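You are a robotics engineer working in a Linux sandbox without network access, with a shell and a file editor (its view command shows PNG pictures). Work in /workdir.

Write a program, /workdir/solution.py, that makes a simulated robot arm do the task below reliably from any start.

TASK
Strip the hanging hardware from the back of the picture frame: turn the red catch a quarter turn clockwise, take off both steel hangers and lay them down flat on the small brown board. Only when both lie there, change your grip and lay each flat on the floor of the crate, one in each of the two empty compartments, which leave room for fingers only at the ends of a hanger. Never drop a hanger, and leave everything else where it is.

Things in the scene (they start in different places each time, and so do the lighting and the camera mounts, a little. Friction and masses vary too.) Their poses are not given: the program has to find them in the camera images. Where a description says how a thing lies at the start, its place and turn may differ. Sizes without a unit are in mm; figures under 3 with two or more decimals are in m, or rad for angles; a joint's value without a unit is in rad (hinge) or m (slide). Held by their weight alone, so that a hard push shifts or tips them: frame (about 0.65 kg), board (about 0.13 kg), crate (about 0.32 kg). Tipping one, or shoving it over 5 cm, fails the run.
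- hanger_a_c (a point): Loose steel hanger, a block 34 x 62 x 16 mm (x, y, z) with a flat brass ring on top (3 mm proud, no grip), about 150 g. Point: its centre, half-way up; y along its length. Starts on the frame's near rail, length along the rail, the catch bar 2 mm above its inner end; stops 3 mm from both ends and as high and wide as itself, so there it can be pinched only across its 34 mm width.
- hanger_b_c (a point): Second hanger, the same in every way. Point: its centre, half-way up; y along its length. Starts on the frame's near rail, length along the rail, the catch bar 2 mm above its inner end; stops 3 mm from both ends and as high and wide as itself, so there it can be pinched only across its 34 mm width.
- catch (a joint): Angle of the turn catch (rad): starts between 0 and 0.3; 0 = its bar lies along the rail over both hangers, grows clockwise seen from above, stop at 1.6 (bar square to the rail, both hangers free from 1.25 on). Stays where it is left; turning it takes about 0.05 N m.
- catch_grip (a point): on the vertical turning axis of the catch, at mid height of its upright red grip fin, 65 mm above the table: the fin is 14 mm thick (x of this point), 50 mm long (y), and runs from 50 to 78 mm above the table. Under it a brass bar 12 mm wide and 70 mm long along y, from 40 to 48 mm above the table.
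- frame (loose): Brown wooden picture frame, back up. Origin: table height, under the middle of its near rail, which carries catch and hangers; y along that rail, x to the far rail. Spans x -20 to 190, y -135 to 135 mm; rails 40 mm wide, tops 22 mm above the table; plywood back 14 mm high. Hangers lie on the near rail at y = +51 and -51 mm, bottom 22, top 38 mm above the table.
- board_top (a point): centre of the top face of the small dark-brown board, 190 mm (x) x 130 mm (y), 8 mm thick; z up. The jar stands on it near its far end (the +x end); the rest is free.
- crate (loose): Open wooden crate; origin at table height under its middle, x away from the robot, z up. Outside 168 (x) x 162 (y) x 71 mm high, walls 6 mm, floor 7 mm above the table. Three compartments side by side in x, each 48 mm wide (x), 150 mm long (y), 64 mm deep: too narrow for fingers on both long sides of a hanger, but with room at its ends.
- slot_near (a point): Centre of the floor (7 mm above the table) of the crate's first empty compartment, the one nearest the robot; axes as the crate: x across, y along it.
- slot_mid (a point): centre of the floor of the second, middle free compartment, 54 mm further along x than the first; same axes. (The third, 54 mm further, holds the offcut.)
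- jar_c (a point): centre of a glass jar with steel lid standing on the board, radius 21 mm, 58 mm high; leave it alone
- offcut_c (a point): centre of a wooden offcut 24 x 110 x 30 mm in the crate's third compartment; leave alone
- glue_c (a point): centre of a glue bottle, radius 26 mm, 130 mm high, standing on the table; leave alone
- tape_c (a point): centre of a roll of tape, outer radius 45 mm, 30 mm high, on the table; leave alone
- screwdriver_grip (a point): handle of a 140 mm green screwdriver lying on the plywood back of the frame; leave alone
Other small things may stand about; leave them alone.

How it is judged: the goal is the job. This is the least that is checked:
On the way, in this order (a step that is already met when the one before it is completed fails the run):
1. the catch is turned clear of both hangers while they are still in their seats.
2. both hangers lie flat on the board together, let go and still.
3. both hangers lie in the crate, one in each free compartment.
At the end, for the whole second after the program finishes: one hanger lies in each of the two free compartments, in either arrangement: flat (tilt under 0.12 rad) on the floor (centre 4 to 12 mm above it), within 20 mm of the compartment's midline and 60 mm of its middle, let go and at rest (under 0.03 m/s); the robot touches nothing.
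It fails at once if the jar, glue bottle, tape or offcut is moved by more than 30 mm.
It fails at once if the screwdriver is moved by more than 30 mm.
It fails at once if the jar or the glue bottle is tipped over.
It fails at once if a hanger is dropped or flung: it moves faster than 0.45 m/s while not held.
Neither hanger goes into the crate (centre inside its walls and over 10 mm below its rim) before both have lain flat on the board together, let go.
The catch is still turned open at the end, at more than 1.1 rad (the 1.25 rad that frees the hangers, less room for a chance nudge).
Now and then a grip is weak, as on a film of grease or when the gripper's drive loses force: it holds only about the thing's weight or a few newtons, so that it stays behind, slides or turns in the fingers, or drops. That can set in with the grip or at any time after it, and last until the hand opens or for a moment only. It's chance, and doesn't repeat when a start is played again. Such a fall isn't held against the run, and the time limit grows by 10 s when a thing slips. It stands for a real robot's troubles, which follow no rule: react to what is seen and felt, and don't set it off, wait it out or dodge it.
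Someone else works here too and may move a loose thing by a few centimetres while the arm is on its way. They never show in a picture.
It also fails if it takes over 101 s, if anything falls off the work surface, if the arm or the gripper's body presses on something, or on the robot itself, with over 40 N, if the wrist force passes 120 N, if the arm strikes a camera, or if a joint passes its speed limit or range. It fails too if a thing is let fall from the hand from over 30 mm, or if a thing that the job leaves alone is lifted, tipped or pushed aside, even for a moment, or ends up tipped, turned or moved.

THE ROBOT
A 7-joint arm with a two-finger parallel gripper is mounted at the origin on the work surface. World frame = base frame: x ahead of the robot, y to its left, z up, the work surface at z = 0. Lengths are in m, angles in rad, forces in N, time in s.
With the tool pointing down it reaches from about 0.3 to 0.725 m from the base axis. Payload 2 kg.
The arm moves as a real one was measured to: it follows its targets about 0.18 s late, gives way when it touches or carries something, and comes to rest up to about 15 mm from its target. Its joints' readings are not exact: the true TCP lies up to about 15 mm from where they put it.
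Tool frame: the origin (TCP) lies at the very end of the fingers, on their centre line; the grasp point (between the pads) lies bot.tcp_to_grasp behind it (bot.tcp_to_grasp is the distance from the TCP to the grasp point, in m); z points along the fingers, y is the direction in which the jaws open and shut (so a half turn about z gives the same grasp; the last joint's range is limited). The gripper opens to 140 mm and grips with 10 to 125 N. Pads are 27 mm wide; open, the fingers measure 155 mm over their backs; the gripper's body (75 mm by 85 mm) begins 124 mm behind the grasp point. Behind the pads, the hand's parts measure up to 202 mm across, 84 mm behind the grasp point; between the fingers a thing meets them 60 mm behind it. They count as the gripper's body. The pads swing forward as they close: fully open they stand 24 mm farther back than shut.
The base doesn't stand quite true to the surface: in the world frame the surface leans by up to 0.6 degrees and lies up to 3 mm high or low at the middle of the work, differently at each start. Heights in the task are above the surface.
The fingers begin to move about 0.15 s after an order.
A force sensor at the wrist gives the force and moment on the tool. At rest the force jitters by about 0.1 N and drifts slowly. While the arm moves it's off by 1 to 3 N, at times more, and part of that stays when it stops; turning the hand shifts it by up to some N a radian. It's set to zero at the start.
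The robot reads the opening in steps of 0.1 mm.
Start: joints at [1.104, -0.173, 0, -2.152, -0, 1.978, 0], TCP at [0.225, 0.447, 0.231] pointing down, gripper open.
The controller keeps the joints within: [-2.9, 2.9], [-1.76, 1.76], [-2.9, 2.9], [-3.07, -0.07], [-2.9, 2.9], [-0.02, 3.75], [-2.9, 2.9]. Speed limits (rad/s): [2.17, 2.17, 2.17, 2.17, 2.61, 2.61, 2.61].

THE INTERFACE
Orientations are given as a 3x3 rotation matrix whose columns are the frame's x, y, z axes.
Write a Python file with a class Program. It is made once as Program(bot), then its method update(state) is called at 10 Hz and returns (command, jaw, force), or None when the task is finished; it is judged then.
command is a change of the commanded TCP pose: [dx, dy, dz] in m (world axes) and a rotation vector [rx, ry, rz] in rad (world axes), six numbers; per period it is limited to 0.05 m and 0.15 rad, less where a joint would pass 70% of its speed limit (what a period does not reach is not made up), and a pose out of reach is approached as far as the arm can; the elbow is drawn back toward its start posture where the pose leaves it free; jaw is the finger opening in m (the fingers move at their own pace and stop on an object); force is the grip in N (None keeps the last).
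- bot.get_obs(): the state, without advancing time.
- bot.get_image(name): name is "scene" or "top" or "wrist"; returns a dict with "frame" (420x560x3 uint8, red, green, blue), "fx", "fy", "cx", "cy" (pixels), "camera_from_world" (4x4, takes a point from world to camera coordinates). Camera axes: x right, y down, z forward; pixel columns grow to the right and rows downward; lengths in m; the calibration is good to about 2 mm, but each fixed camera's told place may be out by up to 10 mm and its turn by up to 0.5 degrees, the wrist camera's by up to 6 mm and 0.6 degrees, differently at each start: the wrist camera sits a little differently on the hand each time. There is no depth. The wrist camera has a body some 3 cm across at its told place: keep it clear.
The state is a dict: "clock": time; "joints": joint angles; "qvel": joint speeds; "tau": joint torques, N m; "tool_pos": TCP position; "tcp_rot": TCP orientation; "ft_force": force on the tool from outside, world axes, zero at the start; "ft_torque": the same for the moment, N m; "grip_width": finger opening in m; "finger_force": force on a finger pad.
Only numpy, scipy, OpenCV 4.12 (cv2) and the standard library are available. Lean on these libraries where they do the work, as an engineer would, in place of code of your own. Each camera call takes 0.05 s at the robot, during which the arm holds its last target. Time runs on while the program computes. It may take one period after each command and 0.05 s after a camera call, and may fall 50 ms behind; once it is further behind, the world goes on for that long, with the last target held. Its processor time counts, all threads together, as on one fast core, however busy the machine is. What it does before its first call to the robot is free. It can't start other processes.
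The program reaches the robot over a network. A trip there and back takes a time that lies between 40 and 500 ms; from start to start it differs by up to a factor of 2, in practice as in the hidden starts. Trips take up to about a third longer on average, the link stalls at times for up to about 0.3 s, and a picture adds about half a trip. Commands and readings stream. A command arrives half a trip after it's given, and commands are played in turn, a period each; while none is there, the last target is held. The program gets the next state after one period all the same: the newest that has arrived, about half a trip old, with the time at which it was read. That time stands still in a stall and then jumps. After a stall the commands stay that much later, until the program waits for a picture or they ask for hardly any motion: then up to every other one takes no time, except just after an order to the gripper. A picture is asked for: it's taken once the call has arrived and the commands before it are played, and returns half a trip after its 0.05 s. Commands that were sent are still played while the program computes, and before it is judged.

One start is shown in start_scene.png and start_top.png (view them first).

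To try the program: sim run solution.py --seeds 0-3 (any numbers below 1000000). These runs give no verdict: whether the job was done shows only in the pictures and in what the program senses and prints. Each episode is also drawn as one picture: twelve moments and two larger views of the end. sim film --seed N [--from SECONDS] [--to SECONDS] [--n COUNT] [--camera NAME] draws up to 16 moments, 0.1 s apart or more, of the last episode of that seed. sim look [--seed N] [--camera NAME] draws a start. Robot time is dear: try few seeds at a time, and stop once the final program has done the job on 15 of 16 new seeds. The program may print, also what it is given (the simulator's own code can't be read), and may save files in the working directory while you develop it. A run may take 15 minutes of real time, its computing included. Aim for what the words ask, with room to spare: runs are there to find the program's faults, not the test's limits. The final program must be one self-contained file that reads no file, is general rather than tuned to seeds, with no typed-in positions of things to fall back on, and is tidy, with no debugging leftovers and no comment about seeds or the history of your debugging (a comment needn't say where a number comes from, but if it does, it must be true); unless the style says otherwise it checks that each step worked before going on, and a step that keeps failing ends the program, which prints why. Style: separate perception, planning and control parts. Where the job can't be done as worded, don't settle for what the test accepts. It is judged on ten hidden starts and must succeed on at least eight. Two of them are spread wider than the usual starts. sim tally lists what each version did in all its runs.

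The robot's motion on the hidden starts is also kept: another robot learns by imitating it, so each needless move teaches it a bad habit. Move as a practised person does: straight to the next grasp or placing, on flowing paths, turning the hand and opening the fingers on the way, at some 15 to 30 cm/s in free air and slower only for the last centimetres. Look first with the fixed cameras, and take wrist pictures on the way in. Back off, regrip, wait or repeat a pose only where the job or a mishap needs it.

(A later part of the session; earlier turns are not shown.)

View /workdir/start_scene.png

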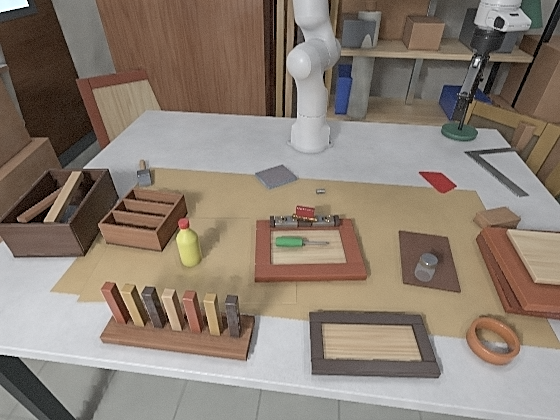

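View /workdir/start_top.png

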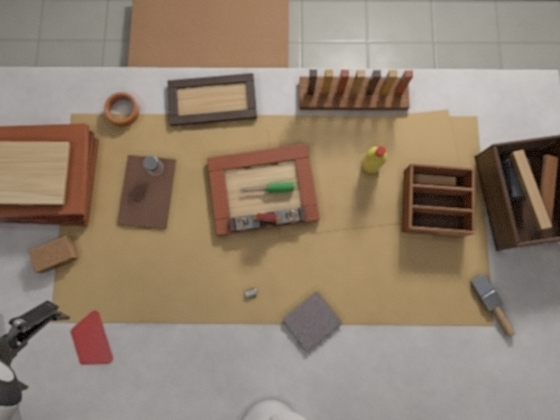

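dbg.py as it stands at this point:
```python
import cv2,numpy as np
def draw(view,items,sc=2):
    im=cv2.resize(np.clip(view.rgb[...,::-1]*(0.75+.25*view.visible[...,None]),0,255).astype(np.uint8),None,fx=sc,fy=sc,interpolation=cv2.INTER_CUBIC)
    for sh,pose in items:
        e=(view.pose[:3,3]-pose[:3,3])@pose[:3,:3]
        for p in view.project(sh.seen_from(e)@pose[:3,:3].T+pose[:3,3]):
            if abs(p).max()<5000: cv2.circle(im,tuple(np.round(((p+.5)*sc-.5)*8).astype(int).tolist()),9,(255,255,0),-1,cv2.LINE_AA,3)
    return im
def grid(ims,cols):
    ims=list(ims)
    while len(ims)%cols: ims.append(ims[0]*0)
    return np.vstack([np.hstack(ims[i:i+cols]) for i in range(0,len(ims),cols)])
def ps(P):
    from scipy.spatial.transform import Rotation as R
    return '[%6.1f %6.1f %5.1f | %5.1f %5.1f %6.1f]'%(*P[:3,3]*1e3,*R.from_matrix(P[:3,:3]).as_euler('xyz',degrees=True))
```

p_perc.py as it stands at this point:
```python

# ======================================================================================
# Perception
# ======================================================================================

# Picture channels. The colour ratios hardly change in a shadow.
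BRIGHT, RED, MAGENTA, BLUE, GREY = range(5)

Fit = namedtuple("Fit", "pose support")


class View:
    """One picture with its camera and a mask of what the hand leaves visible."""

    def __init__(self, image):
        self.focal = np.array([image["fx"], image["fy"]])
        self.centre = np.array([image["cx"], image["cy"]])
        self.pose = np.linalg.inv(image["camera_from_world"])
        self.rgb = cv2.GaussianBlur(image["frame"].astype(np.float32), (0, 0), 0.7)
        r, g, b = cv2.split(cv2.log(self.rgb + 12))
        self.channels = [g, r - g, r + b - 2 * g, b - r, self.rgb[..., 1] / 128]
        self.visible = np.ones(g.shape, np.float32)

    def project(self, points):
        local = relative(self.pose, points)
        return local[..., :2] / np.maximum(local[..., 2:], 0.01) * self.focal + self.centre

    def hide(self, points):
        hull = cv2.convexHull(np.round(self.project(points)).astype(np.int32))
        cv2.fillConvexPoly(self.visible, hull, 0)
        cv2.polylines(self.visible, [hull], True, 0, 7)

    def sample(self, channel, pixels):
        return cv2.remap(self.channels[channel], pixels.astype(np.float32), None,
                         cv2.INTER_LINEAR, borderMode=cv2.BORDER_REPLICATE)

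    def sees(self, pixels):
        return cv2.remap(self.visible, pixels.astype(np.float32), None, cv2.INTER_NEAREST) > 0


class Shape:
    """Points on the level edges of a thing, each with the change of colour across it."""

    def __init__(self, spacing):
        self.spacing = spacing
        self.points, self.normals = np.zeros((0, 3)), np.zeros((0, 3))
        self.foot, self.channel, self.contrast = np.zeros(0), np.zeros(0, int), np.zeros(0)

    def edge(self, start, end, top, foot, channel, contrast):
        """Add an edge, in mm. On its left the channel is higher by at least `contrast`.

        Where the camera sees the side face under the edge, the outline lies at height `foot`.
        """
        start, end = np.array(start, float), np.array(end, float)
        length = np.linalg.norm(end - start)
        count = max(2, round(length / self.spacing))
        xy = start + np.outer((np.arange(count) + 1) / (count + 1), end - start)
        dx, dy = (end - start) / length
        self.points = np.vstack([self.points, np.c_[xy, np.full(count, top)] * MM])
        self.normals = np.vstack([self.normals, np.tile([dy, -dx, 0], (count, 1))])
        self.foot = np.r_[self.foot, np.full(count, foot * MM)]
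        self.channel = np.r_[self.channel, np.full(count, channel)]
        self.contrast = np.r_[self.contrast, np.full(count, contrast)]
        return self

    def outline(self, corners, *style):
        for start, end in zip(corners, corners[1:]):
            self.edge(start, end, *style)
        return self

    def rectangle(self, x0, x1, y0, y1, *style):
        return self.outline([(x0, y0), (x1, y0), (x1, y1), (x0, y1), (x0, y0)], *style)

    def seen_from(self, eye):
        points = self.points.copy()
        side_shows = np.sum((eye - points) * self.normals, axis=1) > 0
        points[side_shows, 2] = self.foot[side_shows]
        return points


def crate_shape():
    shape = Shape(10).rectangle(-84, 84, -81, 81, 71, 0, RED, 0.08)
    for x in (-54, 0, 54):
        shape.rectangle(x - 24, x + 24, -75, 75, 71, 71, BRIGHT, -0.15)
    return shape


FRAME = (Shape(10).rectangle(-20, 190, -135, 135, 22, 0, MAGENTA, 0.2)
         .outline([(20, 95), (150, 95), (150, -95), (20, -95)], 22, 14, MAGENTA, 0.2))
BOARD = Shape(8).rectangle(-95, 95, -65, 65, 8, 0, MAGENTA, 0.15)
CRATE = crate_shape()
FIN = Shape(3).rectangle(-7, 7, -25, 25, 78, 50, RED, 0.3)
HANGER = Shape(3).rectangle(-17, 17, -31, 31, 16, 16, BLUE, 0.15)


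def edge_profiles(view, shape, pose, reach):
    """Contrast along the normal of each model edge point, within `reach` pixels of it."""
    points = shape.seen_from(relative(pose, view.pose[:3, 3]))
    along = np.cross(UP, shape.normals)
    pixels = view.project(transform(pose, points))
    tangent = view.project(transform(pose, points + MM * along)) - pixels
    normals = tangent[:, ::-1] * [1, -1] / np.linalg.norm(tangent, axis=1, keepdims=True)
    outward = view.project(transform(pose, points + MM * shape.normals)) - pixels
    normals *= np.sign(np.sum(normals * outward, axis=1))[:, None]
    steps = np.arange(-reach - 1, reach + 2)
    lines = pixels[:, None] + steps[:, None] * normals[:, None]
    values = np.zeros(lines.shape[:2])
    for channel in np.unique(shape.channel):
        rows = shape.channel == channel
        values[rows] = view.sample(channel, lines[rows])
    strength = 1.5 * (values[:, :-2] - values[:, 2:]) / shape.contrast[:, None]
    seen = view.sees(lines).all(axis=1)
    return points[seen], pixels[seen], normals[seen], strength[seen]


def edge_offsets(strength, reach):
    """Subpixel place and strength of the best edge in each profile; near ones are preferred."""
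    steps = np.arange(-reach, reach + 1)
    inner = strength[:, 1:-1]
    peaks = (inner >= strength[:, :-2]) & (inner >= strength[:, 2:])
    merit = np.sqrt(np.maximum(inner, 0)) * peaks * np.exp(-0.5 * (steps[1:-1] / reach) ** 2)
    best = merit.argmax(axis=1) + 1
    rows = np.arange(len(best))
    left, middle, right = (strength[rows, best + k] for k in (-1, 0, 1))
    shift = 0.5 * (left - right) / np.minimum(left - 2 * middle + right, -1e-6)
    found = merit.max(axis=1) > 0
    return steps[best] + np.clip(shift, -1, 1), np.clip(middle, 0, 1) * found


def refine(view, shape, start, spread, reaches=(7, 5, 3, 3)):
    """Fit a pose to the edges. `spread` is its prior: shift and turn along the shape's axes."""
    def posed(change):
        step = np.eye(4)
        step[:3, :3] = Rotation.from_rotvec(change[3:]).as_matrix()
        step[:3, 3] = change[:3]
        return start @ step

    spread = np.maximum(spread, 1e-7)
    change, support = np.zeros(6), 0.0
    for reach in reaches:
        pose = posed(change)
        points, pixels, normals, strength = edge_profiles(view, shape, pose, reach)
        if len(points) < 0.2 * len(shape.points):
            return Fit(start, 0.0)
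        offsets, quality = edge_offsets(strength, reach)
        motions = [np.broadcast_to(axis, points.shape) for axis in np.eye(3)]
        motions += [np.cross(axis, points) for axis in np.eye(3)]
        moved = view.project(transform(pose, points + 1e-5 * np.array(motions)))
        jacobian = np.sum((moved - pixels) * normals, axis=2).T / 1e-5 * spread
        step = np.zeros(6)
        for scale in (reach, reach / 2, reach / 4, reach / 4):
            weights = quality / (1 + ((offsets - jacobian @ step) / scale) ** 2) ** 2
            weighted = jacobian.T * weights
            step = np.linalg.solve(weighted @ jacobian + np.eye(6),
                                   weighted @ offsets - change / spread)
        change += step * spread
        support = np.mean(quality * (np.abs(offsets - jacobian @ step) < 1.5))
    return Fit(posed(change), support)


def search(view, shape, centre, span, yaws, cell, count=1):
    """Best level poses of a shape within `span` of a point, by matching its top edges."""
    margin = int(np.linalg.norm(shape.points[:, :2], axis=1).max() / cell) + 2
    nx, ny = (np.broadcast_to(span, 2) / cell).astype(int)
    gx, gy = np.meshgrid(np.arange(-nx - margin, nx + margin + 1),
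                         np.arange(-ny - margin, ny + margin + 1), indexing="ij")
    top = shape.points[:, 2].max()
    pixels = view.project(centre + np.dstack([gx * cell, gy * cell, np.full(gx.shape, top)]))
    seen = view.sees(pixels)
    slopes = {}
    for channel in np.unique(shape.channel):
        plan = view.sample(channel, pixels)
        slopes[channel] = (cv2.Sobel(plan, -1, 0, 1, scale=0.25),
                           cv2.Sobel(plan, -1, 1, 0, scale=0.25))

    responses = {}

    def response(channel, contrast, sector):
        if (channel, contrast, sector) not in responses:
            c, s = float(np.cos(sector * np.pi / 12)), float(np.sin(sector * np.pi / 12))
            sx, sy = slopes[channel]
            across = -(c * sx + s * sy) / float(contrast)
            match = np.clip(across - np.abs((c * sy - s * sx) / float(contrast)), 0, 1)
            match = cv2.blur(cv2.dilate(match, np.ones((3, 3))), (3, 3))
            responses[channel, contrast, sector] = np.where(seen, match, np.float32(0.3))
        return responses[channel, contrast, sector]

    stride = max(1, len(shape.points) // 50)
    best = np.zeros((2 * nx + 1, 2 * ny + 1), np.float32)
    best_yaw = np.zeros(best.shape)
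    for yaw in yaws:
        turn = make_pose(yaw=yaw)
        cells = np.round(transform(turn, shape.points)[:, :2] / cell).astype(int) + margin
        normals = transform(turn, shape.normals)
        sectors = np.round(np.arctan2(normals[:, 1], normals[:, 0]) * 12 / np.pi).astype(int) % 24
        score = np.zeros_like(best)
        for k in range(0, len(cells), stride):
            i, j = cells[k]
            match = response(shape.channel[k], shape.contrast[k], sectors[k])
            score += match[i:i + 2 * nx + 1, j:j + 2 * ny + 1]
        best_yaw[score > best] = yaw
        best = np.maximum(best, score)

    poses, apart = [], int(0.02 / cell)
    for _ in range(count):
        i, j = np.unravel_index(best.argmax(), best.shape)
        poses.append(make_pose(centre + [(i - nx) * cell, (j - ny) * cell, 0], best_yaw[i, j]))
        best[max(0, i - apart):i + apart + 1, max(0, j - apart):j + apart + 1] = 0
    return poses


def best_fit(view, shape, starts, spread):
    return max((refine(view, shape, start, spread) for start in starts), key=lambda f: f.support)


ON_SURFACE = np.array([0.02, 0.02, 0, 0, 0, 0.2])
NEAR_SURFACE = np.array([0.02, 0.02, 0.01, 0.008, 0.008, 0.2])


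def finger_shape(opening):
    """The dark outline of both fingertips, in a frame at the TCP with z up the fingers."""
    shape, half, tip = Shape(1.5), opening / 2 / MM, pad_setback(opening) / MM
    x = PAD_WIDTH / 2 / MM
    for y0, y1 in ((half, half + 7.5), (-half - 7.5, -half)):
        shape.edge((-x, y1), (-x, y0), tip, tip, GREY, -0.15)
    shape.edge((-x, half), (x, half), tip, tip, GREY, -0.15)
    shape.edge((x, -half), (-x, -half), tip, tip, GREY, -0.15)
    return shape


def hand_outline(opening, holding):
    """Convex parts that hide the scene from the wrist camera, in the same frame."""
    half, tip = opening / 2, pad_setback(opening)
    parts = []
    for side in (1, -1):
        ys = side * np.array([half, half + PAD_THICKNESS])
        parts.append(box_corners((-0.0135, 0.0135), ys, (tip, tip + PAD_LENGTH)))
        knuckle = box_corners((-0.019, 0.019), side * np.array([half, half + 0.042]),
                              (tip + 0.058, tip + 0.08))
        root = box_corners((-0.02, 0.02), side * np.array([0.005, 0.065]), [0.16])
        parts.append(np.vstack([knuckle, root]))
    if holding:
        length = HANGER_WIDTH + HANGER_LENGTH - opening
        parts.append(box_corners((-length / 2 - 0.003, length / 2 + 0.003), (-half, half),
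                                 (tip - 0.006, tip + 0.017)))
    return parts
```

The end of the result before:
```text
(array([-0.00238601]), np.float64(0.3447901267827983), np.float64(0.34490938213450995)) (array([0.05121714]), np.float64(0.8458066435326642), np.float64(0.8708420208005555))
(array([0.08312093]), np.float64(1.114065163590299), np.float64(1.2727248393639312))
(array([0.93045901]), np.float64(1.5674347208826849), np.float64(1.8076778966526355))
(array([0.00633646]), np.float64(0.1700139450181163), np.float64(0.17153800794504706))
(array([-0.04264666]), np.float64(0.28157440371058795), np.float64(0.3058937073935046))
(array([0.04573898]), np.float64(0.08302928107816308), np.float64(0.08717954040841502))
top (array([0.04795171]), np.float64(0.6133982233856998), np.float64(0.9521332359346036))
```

```bash
cd /workdir; python3 - <<'E'
s=open('p_perc.py').read()
s=s.replace("""        self.channels = [g, r - g, r + b - 2 * g, b - r, self.rgb[..., 1] / 128]
""","""        green = self.rgb[..., 1] + 12
        self.channels = [green / cv2.blur(green, (25, 25)), r - g, r + b - 2 * g, b - r]
""").replace("BRIGHT, RED, MAGENTA, BLUE, GREY = range(5)","BRIGHT, RED, MAGENTA, BLUE = range(4)").replace("GREY, -0.15","BRIGHT, -0.25")
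s=s.replace("0.01, 0.008, 0.008, 0.2]","0.01, 0.02, 0.02, 0.2]")
s+='''

def hand_pose(state):
    """The TCP pose with z up the fingers."""
    pose = make_pose(state["tool_pos"])
    pose[:3, :3] = state["tcp_rot"] * [1, -1, -1]
    return pose


class Perception:
    """Keeps the poses of frame, board and crate, and finds the small parts on them."""

    SHAPES = {"frame": FRAME, "crate": CRATE, "board": BOARD}
    EXTENT = {"frame": ((-0.02, 0.19), (-0.135, 0.135), (0, RAIL_TOP)),
              "crate": ((-0.084, 0.084), (-0.081, 0.081), (0, CRATE_RIM)),
              "board": ((-0.095, 0.095), (-0.065, 0.065), (0, BOARD_TOP))}

    def __init__(self, bot):
        self.bot = bot
        self.poses = {}
        self.told_mount = self.mount = None

    def survey(self):
        """Find the big things in the top camera's picture; return the names of those missing."""
        view = View(self.bot.get_image("top"))
        for name, shape in self.SHAPES.items():
            starts = search(view, shape, np.array([0.52, 0, 0]), (0.26, 0.58),
                            np.arange(-0.7, 0.71, 0.07), 0.004, count=5)
            fit = best_fit(view, shape, starts, ON_SURFACE)
            if fit.support > 0.35:
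                self.poses[name] = fit.pose
                view.hide(transform(fit.pose, box_corners(*self.EXTENT[name])))
        return [name for name in self.SHAPES if name not in self.poses]

    def calibrate(self, state):
        """Find how the wrist camera sits from where it sees the open fingertips; arm at rest."""
        view = View(self.bot.get_image("wrist"))
        view.pose = self.told_mount = np.linalg.inv(hand_pose(state)) @ view.pose
        shape = finger_shape(state["grip_width"])
        starts = search(view, shape, np.zeros(3), 0.012, [0.0], 0.001)
        fit = best_fit(view, shape, starts, np.array([0.01, 0.01, 0.01, 0, 0, 0.01]))
        self.mount = np.linalg.inv(fit.pose) @ self.told_mount
        return fit.support > 0.6

    def wrist_view(self, opening, holding):
        view = View(self.bot.get_image("wrist"))
        view.hand = view.pose @ np.linalg.inv(self.told_mount)
        view.pose = view.hand @ self.mount
        for part in hand_outline(opening, holding):
            view.hide(transform(view.hand, part))
        return view

    def locate(self, view, name):
        """Update a thing's pose from a wrist view.

        The thing is level, so the tilt it seems to have is an error in the hand's reading;
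        the view is turned about the TCP to take that out.
        """
        shape, last = self.SHAPES[name], self.poses[name]
        starts = search(view, shape, last[:3, 3], 0.075,
                        yaw_of(last) + np.arange(-0.4, 0.41, 0.05), 0.003, count=3)
        fit = best_fit(view, shape, starts + [last], NEAR_SURFACE)
        fit = refine(view, shape, make_pose(fit.pose[:3, 3], yaw_of(fit.pose)), NEAR_SURFACE)
        if fit.support < 0.5:
            return False
        level = np.eye(4)
        level[:3, :3] = Rotation.from_rotvec(np.cross(fit.pose[:3, 2], UP)).as_matrix()
        level[:3, 3] = view.hand[:3, 3] - level[:3, :3] @ view.hand[:3, 3]
        view.pose, view.hand = level @ view.pose, level @ view.hand
        self.poses[name] = make_pose(transform(level, fit.pose[:3, 3]), yaw_of(fit.pose))
        return True

    def catch_angle(self, view):
        """The catch's angle, clockwise from the rail, or None if its fin is not seen."""
        frame = self.poses["frame"]
        starts = [frame @ make_pose(yaw=-angle) for angle in np.arange(0, 1.61, 0.2)]
        fit = best_fit(view, FIN, starts, np.array([0.002, 0.002, 0, 0, 0, 0.3]))
        if fit.support < 0.4:
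            return None
        return nearest_turn(yaw_of(frame) - yaw_of(fit.pose), 0.8)

    def hangers_near(self, view, point, span):
        """Hangers that lie flat at the height of a point and near it, the nearest first."""
        starts = search(view, HANGER, point, span, np.arange(0, np.pi, 0.1), 0.002, count=4)
        fits = sorted((refine(view, HANGER, start, ON_SURFACE) for start in starts),
                      key=lambda fit: -fit.support)
        found = []
        for pose, support in fits:
            if support > 0.6 and all(np.linalg.norm((pose - p)[:3, 3]) > 0.03 for p in found):
                found.append(pose)
        return sorted(found, key=lambda pose: np.linalg.norm(pose[:3, 3] - point))
'''
open('p_perc.py','w').write(s)
E
cat > p_ctrl.py <<'E'


# ======================================================================================
# Control
# ======================================================================================

PERIOD = 0.1
FAST, BRISK, SLOW, CREEP = 0.28, 0.14, 0.045, 0.02   # m/s
TURN_RATE = 1.25                                     # rad/s
GRIP_FORCE = 40.0


class Slipped(Exception):
    """The hanger has left the fingers."""


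class Arm:
    """Motion primitives, written as generators that yield one command per period.

    A lead point (x, y, z, yaw) runs along straight lines; its moving average is the path,
    which so has round corners and gentle starts and stops.
    """

    BLEND = 4    # periods in the moving average
    LAG = 0.40   # s from sending a target to reading the arm there

    def __init__(self, state):
        self.state, self.time = state, state["clock"]
        self.lead = np.r_[state["tool_pos"], yaw_of(hand_pose(state))]
        self.recent = [self.lead.copy()] * self.BLEND
        self.times, self.path = [self.time], [self.lead.copy()]
        self.sent_position = state["tool_pos"].copy()
        self.sent_turn = Rotation.from_matrix(hand_pose(state)[:3, :3])
        self.trim = np.zeros(6)
        self.jaw = state["grip_width"]
        self.held_width = None
        self.touching = False

    def observe(self, state):
        self.state = state
        self.time = max(self.time + PERIOD, state["clock"])

    @property
    def position(self):
        return self.state["tool_pos"]

    @property
    def force(self):
        return self.state["ft_force"]

    @property
    def opening(self):
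        return self.state["grip_width"]

    def error_to(self, target):
        turn = make_pose(yaw=target[3])[:3, :3] @ hand_pose(self.state)[:3, :3].T
        return np.r_[target[:3] - self.position, Rotation.from_matrix(turn).as_rotvec()]

    def path_at(self, time):
        path = np.array(self.path[-30:])
        return np.array([np.interp(time, self.times[-30:], column) for column in path.T])

    def step(self):
        """Send the next point of the path, with feedback on where the arm should be by now."""
        self.recent = self.recent[1:] + [self.lead.copy()]
        target = np.mean(self.recent, axis=0)
        if self.time - self.times[-1] > 1.5 * PERIOD:
            self.times.append(self.time - PERIOD)
            self.path.append(self.path[-1])
        self.times.append(self.time)
        self.path.append(target)

        # Any error that a slightly different lag would explain is left alone.
        due = self.state["clock"] - self.LAG
        early, late = (self.error_to(self.path_at(due + dt)) for dt in (-0.08, 0.08))
        error = np.clip(0, np.minimum(early, late), np.maximum(early, late))
        error = np.clip(error, -np.repeat([0.008, 0.03], 3), np.repeat([0.008, 0.03], 3))
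        if self.touching:
            error[:] = 0
        limit = np.repeat([0.015, 0.06], 3)
        self.trim = np.clip(self.trim + 1.6 * PERIOD * error, -limit, limit)
        offset = self.trim + 0.4 * error

        turn = Rotation.from_rotvec(offset[3:]) * Rotation.from_euler("z", target[3])
        shift = capped(target[:3] + offset[:3] - self.sent_position, 0.045)
        twist = capped((turn * self.sent_turn.inv()).as_rotvec(), 0.145)
        self.sent_position = self.sent_position + shift
        self.sent_turn = Rotation.from_rotvec(twist) * self.sent_turn
        yield np.r_[shift, twist]
        if self.held_width and self.opening < self.held_width - 0.005:
            self.held_width = None
            raise Slipped

    def move(self, position, yaw=None, speed=FAST, stop=None):
        """Run the lead point to a pose. Return False if `stop()` cuts the move short."""
        start = self.lead.copy()
        goal = np.r_[position, start[3] if yaw is None else yaw]
        duration = max(np.linalg.norm((goal - start)[:3]) / speed,
                       abs(goal[3] - start[3]) / TURN_RATE)
        count = max(1, int(np.ceil(duration / PERIOD - 0.2)))
        for k in range(1, count + 1):
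            self.lead = start + (goal - start) * k / count
            yield from self.step()
            if stop and stop():
                return False
        return True

    def wait(self, seconds, until=None):
        """Keep the lead point still. Return True as soon as `until()` holds."""
        for _ in range(round(seconds / PERIOD)):
            if until and until():
                return True
            yield from self.step()
        return bool(until and until())

    def finish_path(self):
        yield from self.wait((self.BLEND - 1) * PERIOD)

    def arrived(self, across, height):
        error = self.error_to(self.lead)
        return np.linalg.norm(error[:2]) < across and abs(error[2]) < height and abs(error[5]) < 0.04

    def halt(self):
        """Drop what is left of the path in height, and stay where the arm is."""
        self.lead[2] = self.position[2]
        self.recent = [self.lead.copy()] * self.BLEND

    def grip(self, width):
        """Close on something of a known width; return the opening at which the fingers stop."""
        self.jaw = max(0.0, width - 0.012)
        self.touching = True
        yield from self.wait(0.3)
        yield from self.wait(1.2, lambda: self.state["finger_force"] > 0.5 * GRIP_FORCE
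                             or self.opening < self.jaw + 0.001)
        self.touching = False
        return self.opening

    def release(self, opening):
        closed = self.opening
        self.held_width, self.jaw = None, opening
        yield from self.wait(1.0, lambda: self.opening > min(closed + 0.002, opening - 0.001))
        self.touching = False


def capped(vector, limit):
    return vector * min(1.0, limit / max(np.linalg.norm(vector), 1e-12))
E
cat > p_plan.py <<'E'


# ======================================================================================
# Planning
# ======================================================================================

HOVER = 0.098
CATCH_OPEN = 1.54
BOARD_SPOTS = (-0.012, -0.068)


class Failed(Exception):
    """The job cannot go on."""


class Job:
    def __init__(self, arm, eyes):
        self.arm, self.eyes = arm, eyes

    def at(self, name, point):
        return transform(self.eyes.poses[name], point)

    def yaw(self, name):
        return yaw_of(self.eyes.poses[name])

    def run(self):
        arm, eyes = self.arm, self.eyes
        missing = eyes.survey()
        if missing:
            raise Failed(f"not found: {missing}")
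        if not eyes.calibrate(arm.state):
            raise Failed("fingers not seen")
        yield from self.turn_catch()
        side = np.sign(relative(eyes.poses["frame"], self.at("board", np.zeros(3)))[1])
        for y, x in zip((side * SEAT_Y, -side * SEAT_Y), BOARD_SPOTS):
            yield from self.pick("frame", (0, y, RAIL_TOP), HANGER_WIDTH, np.pi / 2)
            yield from self.place("board", (x, 0, BOARD_TOP), np.pi / 2)
        for x, slot in zip(BOARD_SPOTS[::-1], SLOT_X):
            yield from self.pick("board", (x, 0, BOARD_TOP), HANGER_LENGTH, 0)
            yield from self.place("crate", (slot, 0, CRATE_FLOOR), 0)
        yield from arm.move(np.r_[arm.lead[:2], 0.12], speed=BRISK)
        yield from arm.finish_path()
        self.look("crate")

    def travel(self, name, point, turn, opening=None):
        arm = self.arm
        goal = self.at(name, (point[0], point[1], HOVER))
        yaw = self.yaw(name) + turn
        if arm.lead[2] < goal[2] - 0.005:
            yield from arm.move(np.r_[arm.lead[:2], goal[2]], speed=BRISK)
        if opening:
            arm.jaw = opening
        start = arm.lead.copy()
        middle = (start[:3] + goal) / 2 + UP * min(0.02, 0.08 * np.linalg.norm(goal - start[:3]))
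        yield from arm.move(middle, (start[3] + yaw) / 2)
        yield from arm.move(goal, yaw)
        yield from arm.finish_path()

    def look(self, name):
        view = self.eyes.wrist_view(self.arm.opening, bool(self.arm.held_width))
        if not self.eyes.locate(view, name):
            raise Failed(f"{name} not seen")
        return view

    def descend(self, goal, yaw, entry, tolerance):
        arm = self.arm
        free = arm.force[2]
        def touched():
            return arm.force[2] - free > 5
        yield from arm.move(np.r_[goal[:2], entry], yaw, BRISK)
        yield from arm.wait(1.5, lambda: arm.arrived(tolerance, 0.05))
        ok = yield from arm.move(goal + 0.012 * UP, speed=BRISK, stop=touched)
        return ok and (yield from arm.move(goal, speed=SLOW, stop=touched))

    def turn_catch(self):
        arm = self.arm
        yield from self.travel("frame", (0, 0), np.pi / 2 - 0.15, 0.05) if 0 else ()
        arm.jaw = 0.056
        yield from arm.move(self.at("frame", (0, 0, 0.12)), self.yaw("frame") + np.pi / 2 - 0.15)
        yield from arm.finish_path()
        view = self.look("frame")
        angle = self.eyes.catch_angle(view)
        print("catch", angle)
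        goal = self.at("frame", (0, 0, 0.058))
        yield from self.descend(goal, self.yaw("frame") + np.pi / 2 - angle, goal[2] + 0.035, 0.012)
        yield from arm.wait(1.5, lambda: arm.arrived(0.002, 0.004))
        print("fin", (yield from arm.grip(FIN_THICKNESS)))
        yield from arm.move(arm.lead[:3], self.yaw("frame") + np.pi / 2 - CATCH_OPEN)
        yield from arm.wait(1.5, lambda: abs(arm.error_to(arm.lead)[5]) < 0.04)
        yield from arm.release(0.04)

    def pick(self, name, point, width, turn):
        arm = self.arm
        opening = width + 0.022
        yield from self.travel(name, point, turn, opening)
        view = self.look(name)
        if name == "frame":
            print("catch", self.eyes.catch_angle(view))
        found = self.eyes.hangers_near(view, self.at(name, point), 0.04)
        if not found:
            print("no hanger")
            found = [self.eyes.poses[name] @ make_pose(point)]
        pose = found[0]
        print("hanger", np.round(1e3 * (relative(self.eyes.poses[name], pose[:3, 3]) - point), 1))
        goal = pose[:3, 3] + UP * (0.004 - pad_setback(width))
        yaw = nearest_turn(yaw_of(pose) + turn, arm.lead[3])
        ok = yield from self.descend(goal, yaw, pose[2, 3] + 0.045, 0.012)
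        yield from arm.wait(1.5, lambda: arm.arrived(0.0025, 0.0015))
        got = yield from arm.grip(width)
        self.offset = relative(hand_pose(arm.state), pose[:3, 3])
        print("grip", ok, got, np.round(self.offset * 1e3, 1))
        if abs(got - width) > 0.003:
            raise Failed("grip")
        arm.held_width = width
        yield from arm.move(arm.lead[:3] + 0.015 * UP, speed=0.08)

    def place(self, name, point, turn):
        arm = self.arm
        yield from self.travel(name, point, turn)
        self.look(name)
        yaw = self.yaw(name) + turn
        goal = self.at(name, point) - transform(make_pose(yaw=yaw), self.offset * [1, 0, 1])
        free = arm.force[2]
        entry = goal[2] + (0.078 if name == "crate" else 0.045)
        yield from self.descend(goal - 0.002 * UP, yaw, entry, 0.003 if name == "crate" else 0.012)
        def touched():
            return arm.force[2] - free > 3.5
        if not touched():
            if not (yield from arm.wait(0.6, touched)):
                yield from arm.move(goal - 0.014 * UP, speed=CREEP, stop=touched)
        print("contact", touched(), np.round(1e3 * (arm.position - goal), 1), arm.force.round(1))
        arm.touching = True
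        arm.halt()
        yield from arm.release(arm.held_width + 0.012)


class Program:
    def __init__(self, bot):
        self.bot = bot
        self.arm = self.steps = None

    def update(self, state):
        if self.arm is None:
            self.arm = Arm(state)
            self.job = Job(self.arm, Perception(self.bot))
            self.steps = self.job.run()
        self.arm.observe(state)
        try:
            command = next(self.steps, None)
        except (Failed, Slipped) as reason:
            print(f"Stopped: {reason!r}")
            return None
        return None if command is None else (command, self.arm.jaw, GRIP_FORCE)
E
cat > p_dev.py <<'E'

import pickle,os,traceback,builtins
_P=Program;_NOW=[0]
def print(*a): builtins.print('%5.1f'%_NOW[0],*a)
class _Bot:
    def __init__(s,b): s.b=b;s.pics=[];s.tcp_to_grasp=b.tcp_to_grasp
    def get_obs(s): return s.b.get_obs()
    def get_image(s,n):
        i=s.b.get_image(n);s.pics.append(dict(i,name=n,t=_NOW[0]));return i
_VIEWS=[]
_loc=Perception.locate
def _l(s,view,name):
    r=_loc(s,view,name);p=s.poses[name]
    print('  locate',name,r,np.round(p[:3,3]*1e3,1),round(yaw_of(p),3));_VIEWS.append((len(s.bot.pics)-1,name,view.pose.copy(),view.hand.copy(),p.copy()));return r
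Perception.locate=_l
class Program(_P):
    def __init__(s,bot): super().__init__(_Bot(bot));s.log=[]
    def update(s,st):
        _NOW[0]=st['clock']
        try: r=super().update(st)
        except Exception: print(traceback.format_exc());r=None
        a=s.arm;s.log.append((st,a.time,a.path[-1].copy(),a.sent_position.copy(),a.sent_turn.as_matrix(),a.jaw,a.trim.copy(),a.touching))
        if r is None:
            k=0
            while 1:
                try: f=open('/workdir/d/run%d.pk'%k,'xb');break
                except FileExistsError: k+=1
            pickle.dump((s.log,s.bot.pics,_VIEWS),f);f.close();print('saved run',k)
        return r
E
cat > mk.sh <<'E'
cat p_head.py p_perc.py p_ctrl.py p_plan.py > solution.py; cat solution.py p_dev.py > dev.py
E
sed -i '/if 0 else ()/d' p_plan.py; sh mk.sh; sim run dev.py --seeds 0-1
```

```text
seed 0: ran (58.22 s, 0.12 s of it while the program computed)
  peaks (forces smoothed over 0.04 s; joint_speed as a share of its limit): {'wrist_N': 11.42, 'joint_speed': 0.46}
  printed:
      3.0   locate frame True [ 458.1 -107.5    0.9] -0.187
      3.0 catch 0.10217839957652752
      5.2 fin 0.012099
      9.4   locate frame True [ 463.6 -107.6    1.9] -0.189
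      9.4 catch 1.5335551373119225
      9.4 hanger [-0.9  1.8  0. ]
     12.4 grip True 0.031828 [ 1.2  0.8 -5.4]
     14.7   locate board True [587.9 267.8   5.7] -0.024
     17.1 contact False [ 2.3 -1.5 -1.7] [-0.7 -0.2  1.4]
     20.0   locate frame True [ 461.8 -108.6    3.3] -0.19
     20.0 catch 1.5471742869365448
     20.0 hanger [-1.   0.5  0. ]
     23.0 grip True 0.031828 [ 0.3 -1.1 -4.3]
     25.6   locate board True [587.8 268.7   8.4] -0.024
     28.4 contact False [ 1.6  1.2 -2.9] [-1.   0.4  1.3]
     31.5   locate board True [586.4 266.9   1.7] -0.023
     31.5 hanger [5.4 1.7 0. ]
     33.9 grip True 0.05995 [-4.5 -0.4 -3.6]
     37.3   locate crate True [ 490.2 -402.6    2.5] 0.071
     40.2 contact False [ 3.   1.1 -3.8] [-0.2  0.2  2. ]
     44.0   locate board True [588.9 276.3   1.6] -0.073
     44.0 hanger [ 6.8 -1.4  0. ]
     47.7 grip True 0.05995 [-4.5 -1.5 -4.1]
     51.4   locate crate True [ 491.  -409.3    2.1] 0.065
     55.2 contact True [ 0.8 -0.6 -4. ] [-0.7  1.1  2.5]
     56.6   locate crate True [ 490.7 -409.9    1.8] 0.065
     56.6 saved run 1
seed 1: ran (38.66 s, 0.09 s of it while the program computed)
  peaks (forces smoothed over 0.04 s; joint_speed as a share of its limit): {'wrist_N': 8.75, 'joint_speed': 0.51}
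  printed:
      2.9   locate frame True [551.7 -67.4   1.3] 0.186
      2.9 catch 0.23984667832604378
      6.3 fin 0.012099
     10.3   locate frame True [ 5.528e+02 -7.160e+01  5.000e-01] 0.204
     10.3 catch 1.5582971174469158
     10.3 hanger [-1.6 -0.9  0. ]
     12.8 grip True 0.031719000000000004 [ 1.4  2.3 -5. ]
     14.7   locate board True [ 5.738e+02 -4.295e+02  1.000e-01] -0.091
     17.7 contact False [ 5.4 -0.6  0.8] [0.3 0.5 1.9]
     20.6   locate frame True [555.8 -73.7   4. ] 0.209
     20.6 catch 1.5686020772653189
     20.6 hanger [-1.5  2.6 -0. ]
     23.4 grip True 0.032155 [ 1.8 -2.1 -3.7]
     25.9   locate board True [ 572.  -428.4   -1. ] -0.088
     27.4 contact True [ 3.3 -4.2 12.3] [-2.7  2.3 11.9]
     30.1   locate board True [ 572.5 -430.6    1.1] -0.087
     30.1 hanger [ 3.9 -2.2  0. ]
     33.3 grip True 0.05995 [-4.2  2.7 -1.5]
     37.0   locate crate False [461.5 290.2   0. ] 0.191
     37.0 Stopped: Failed('crate not seen')
     37.0 saved run 0
seed 0 drawn, picture: /workdir/pics/film_7_0.png
seed 1 drawn, picture: /workdir/pics/film_7_1.png
2 run
```

View /workdir/pics/film_7_0.png

```bash
cd /workdir; cat > show.py <<'E'
import sys,pickle;from solution import *;from dbg import *
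ims=[]
for k in sys.argv[1].split(','):
  log,pics,views=pickle.load(open('d/run%s.pk'%k,'rb'))
  for n,(i,name,pose,hand,p) in enumerate(views):
    if len(sys.argv)>2 and str(n) not in sys.argv[2].split(','):continue
    v=View(pics[i]);v.pose=pose;im=draw(v,[(Perception.SHAPES[name],p)],1.15);cv2.putText(im,'%s/%d %.1f'%(k,n,pics[i]['t']),(5,20),0,.7,(255,255,255),2);ims.append(im)
cv2.imwrite('m.png',grid(ims,3))
E
python3 show.py 1,0 1,2,4,5,6,7,8,9
```

View /workdir/m.png

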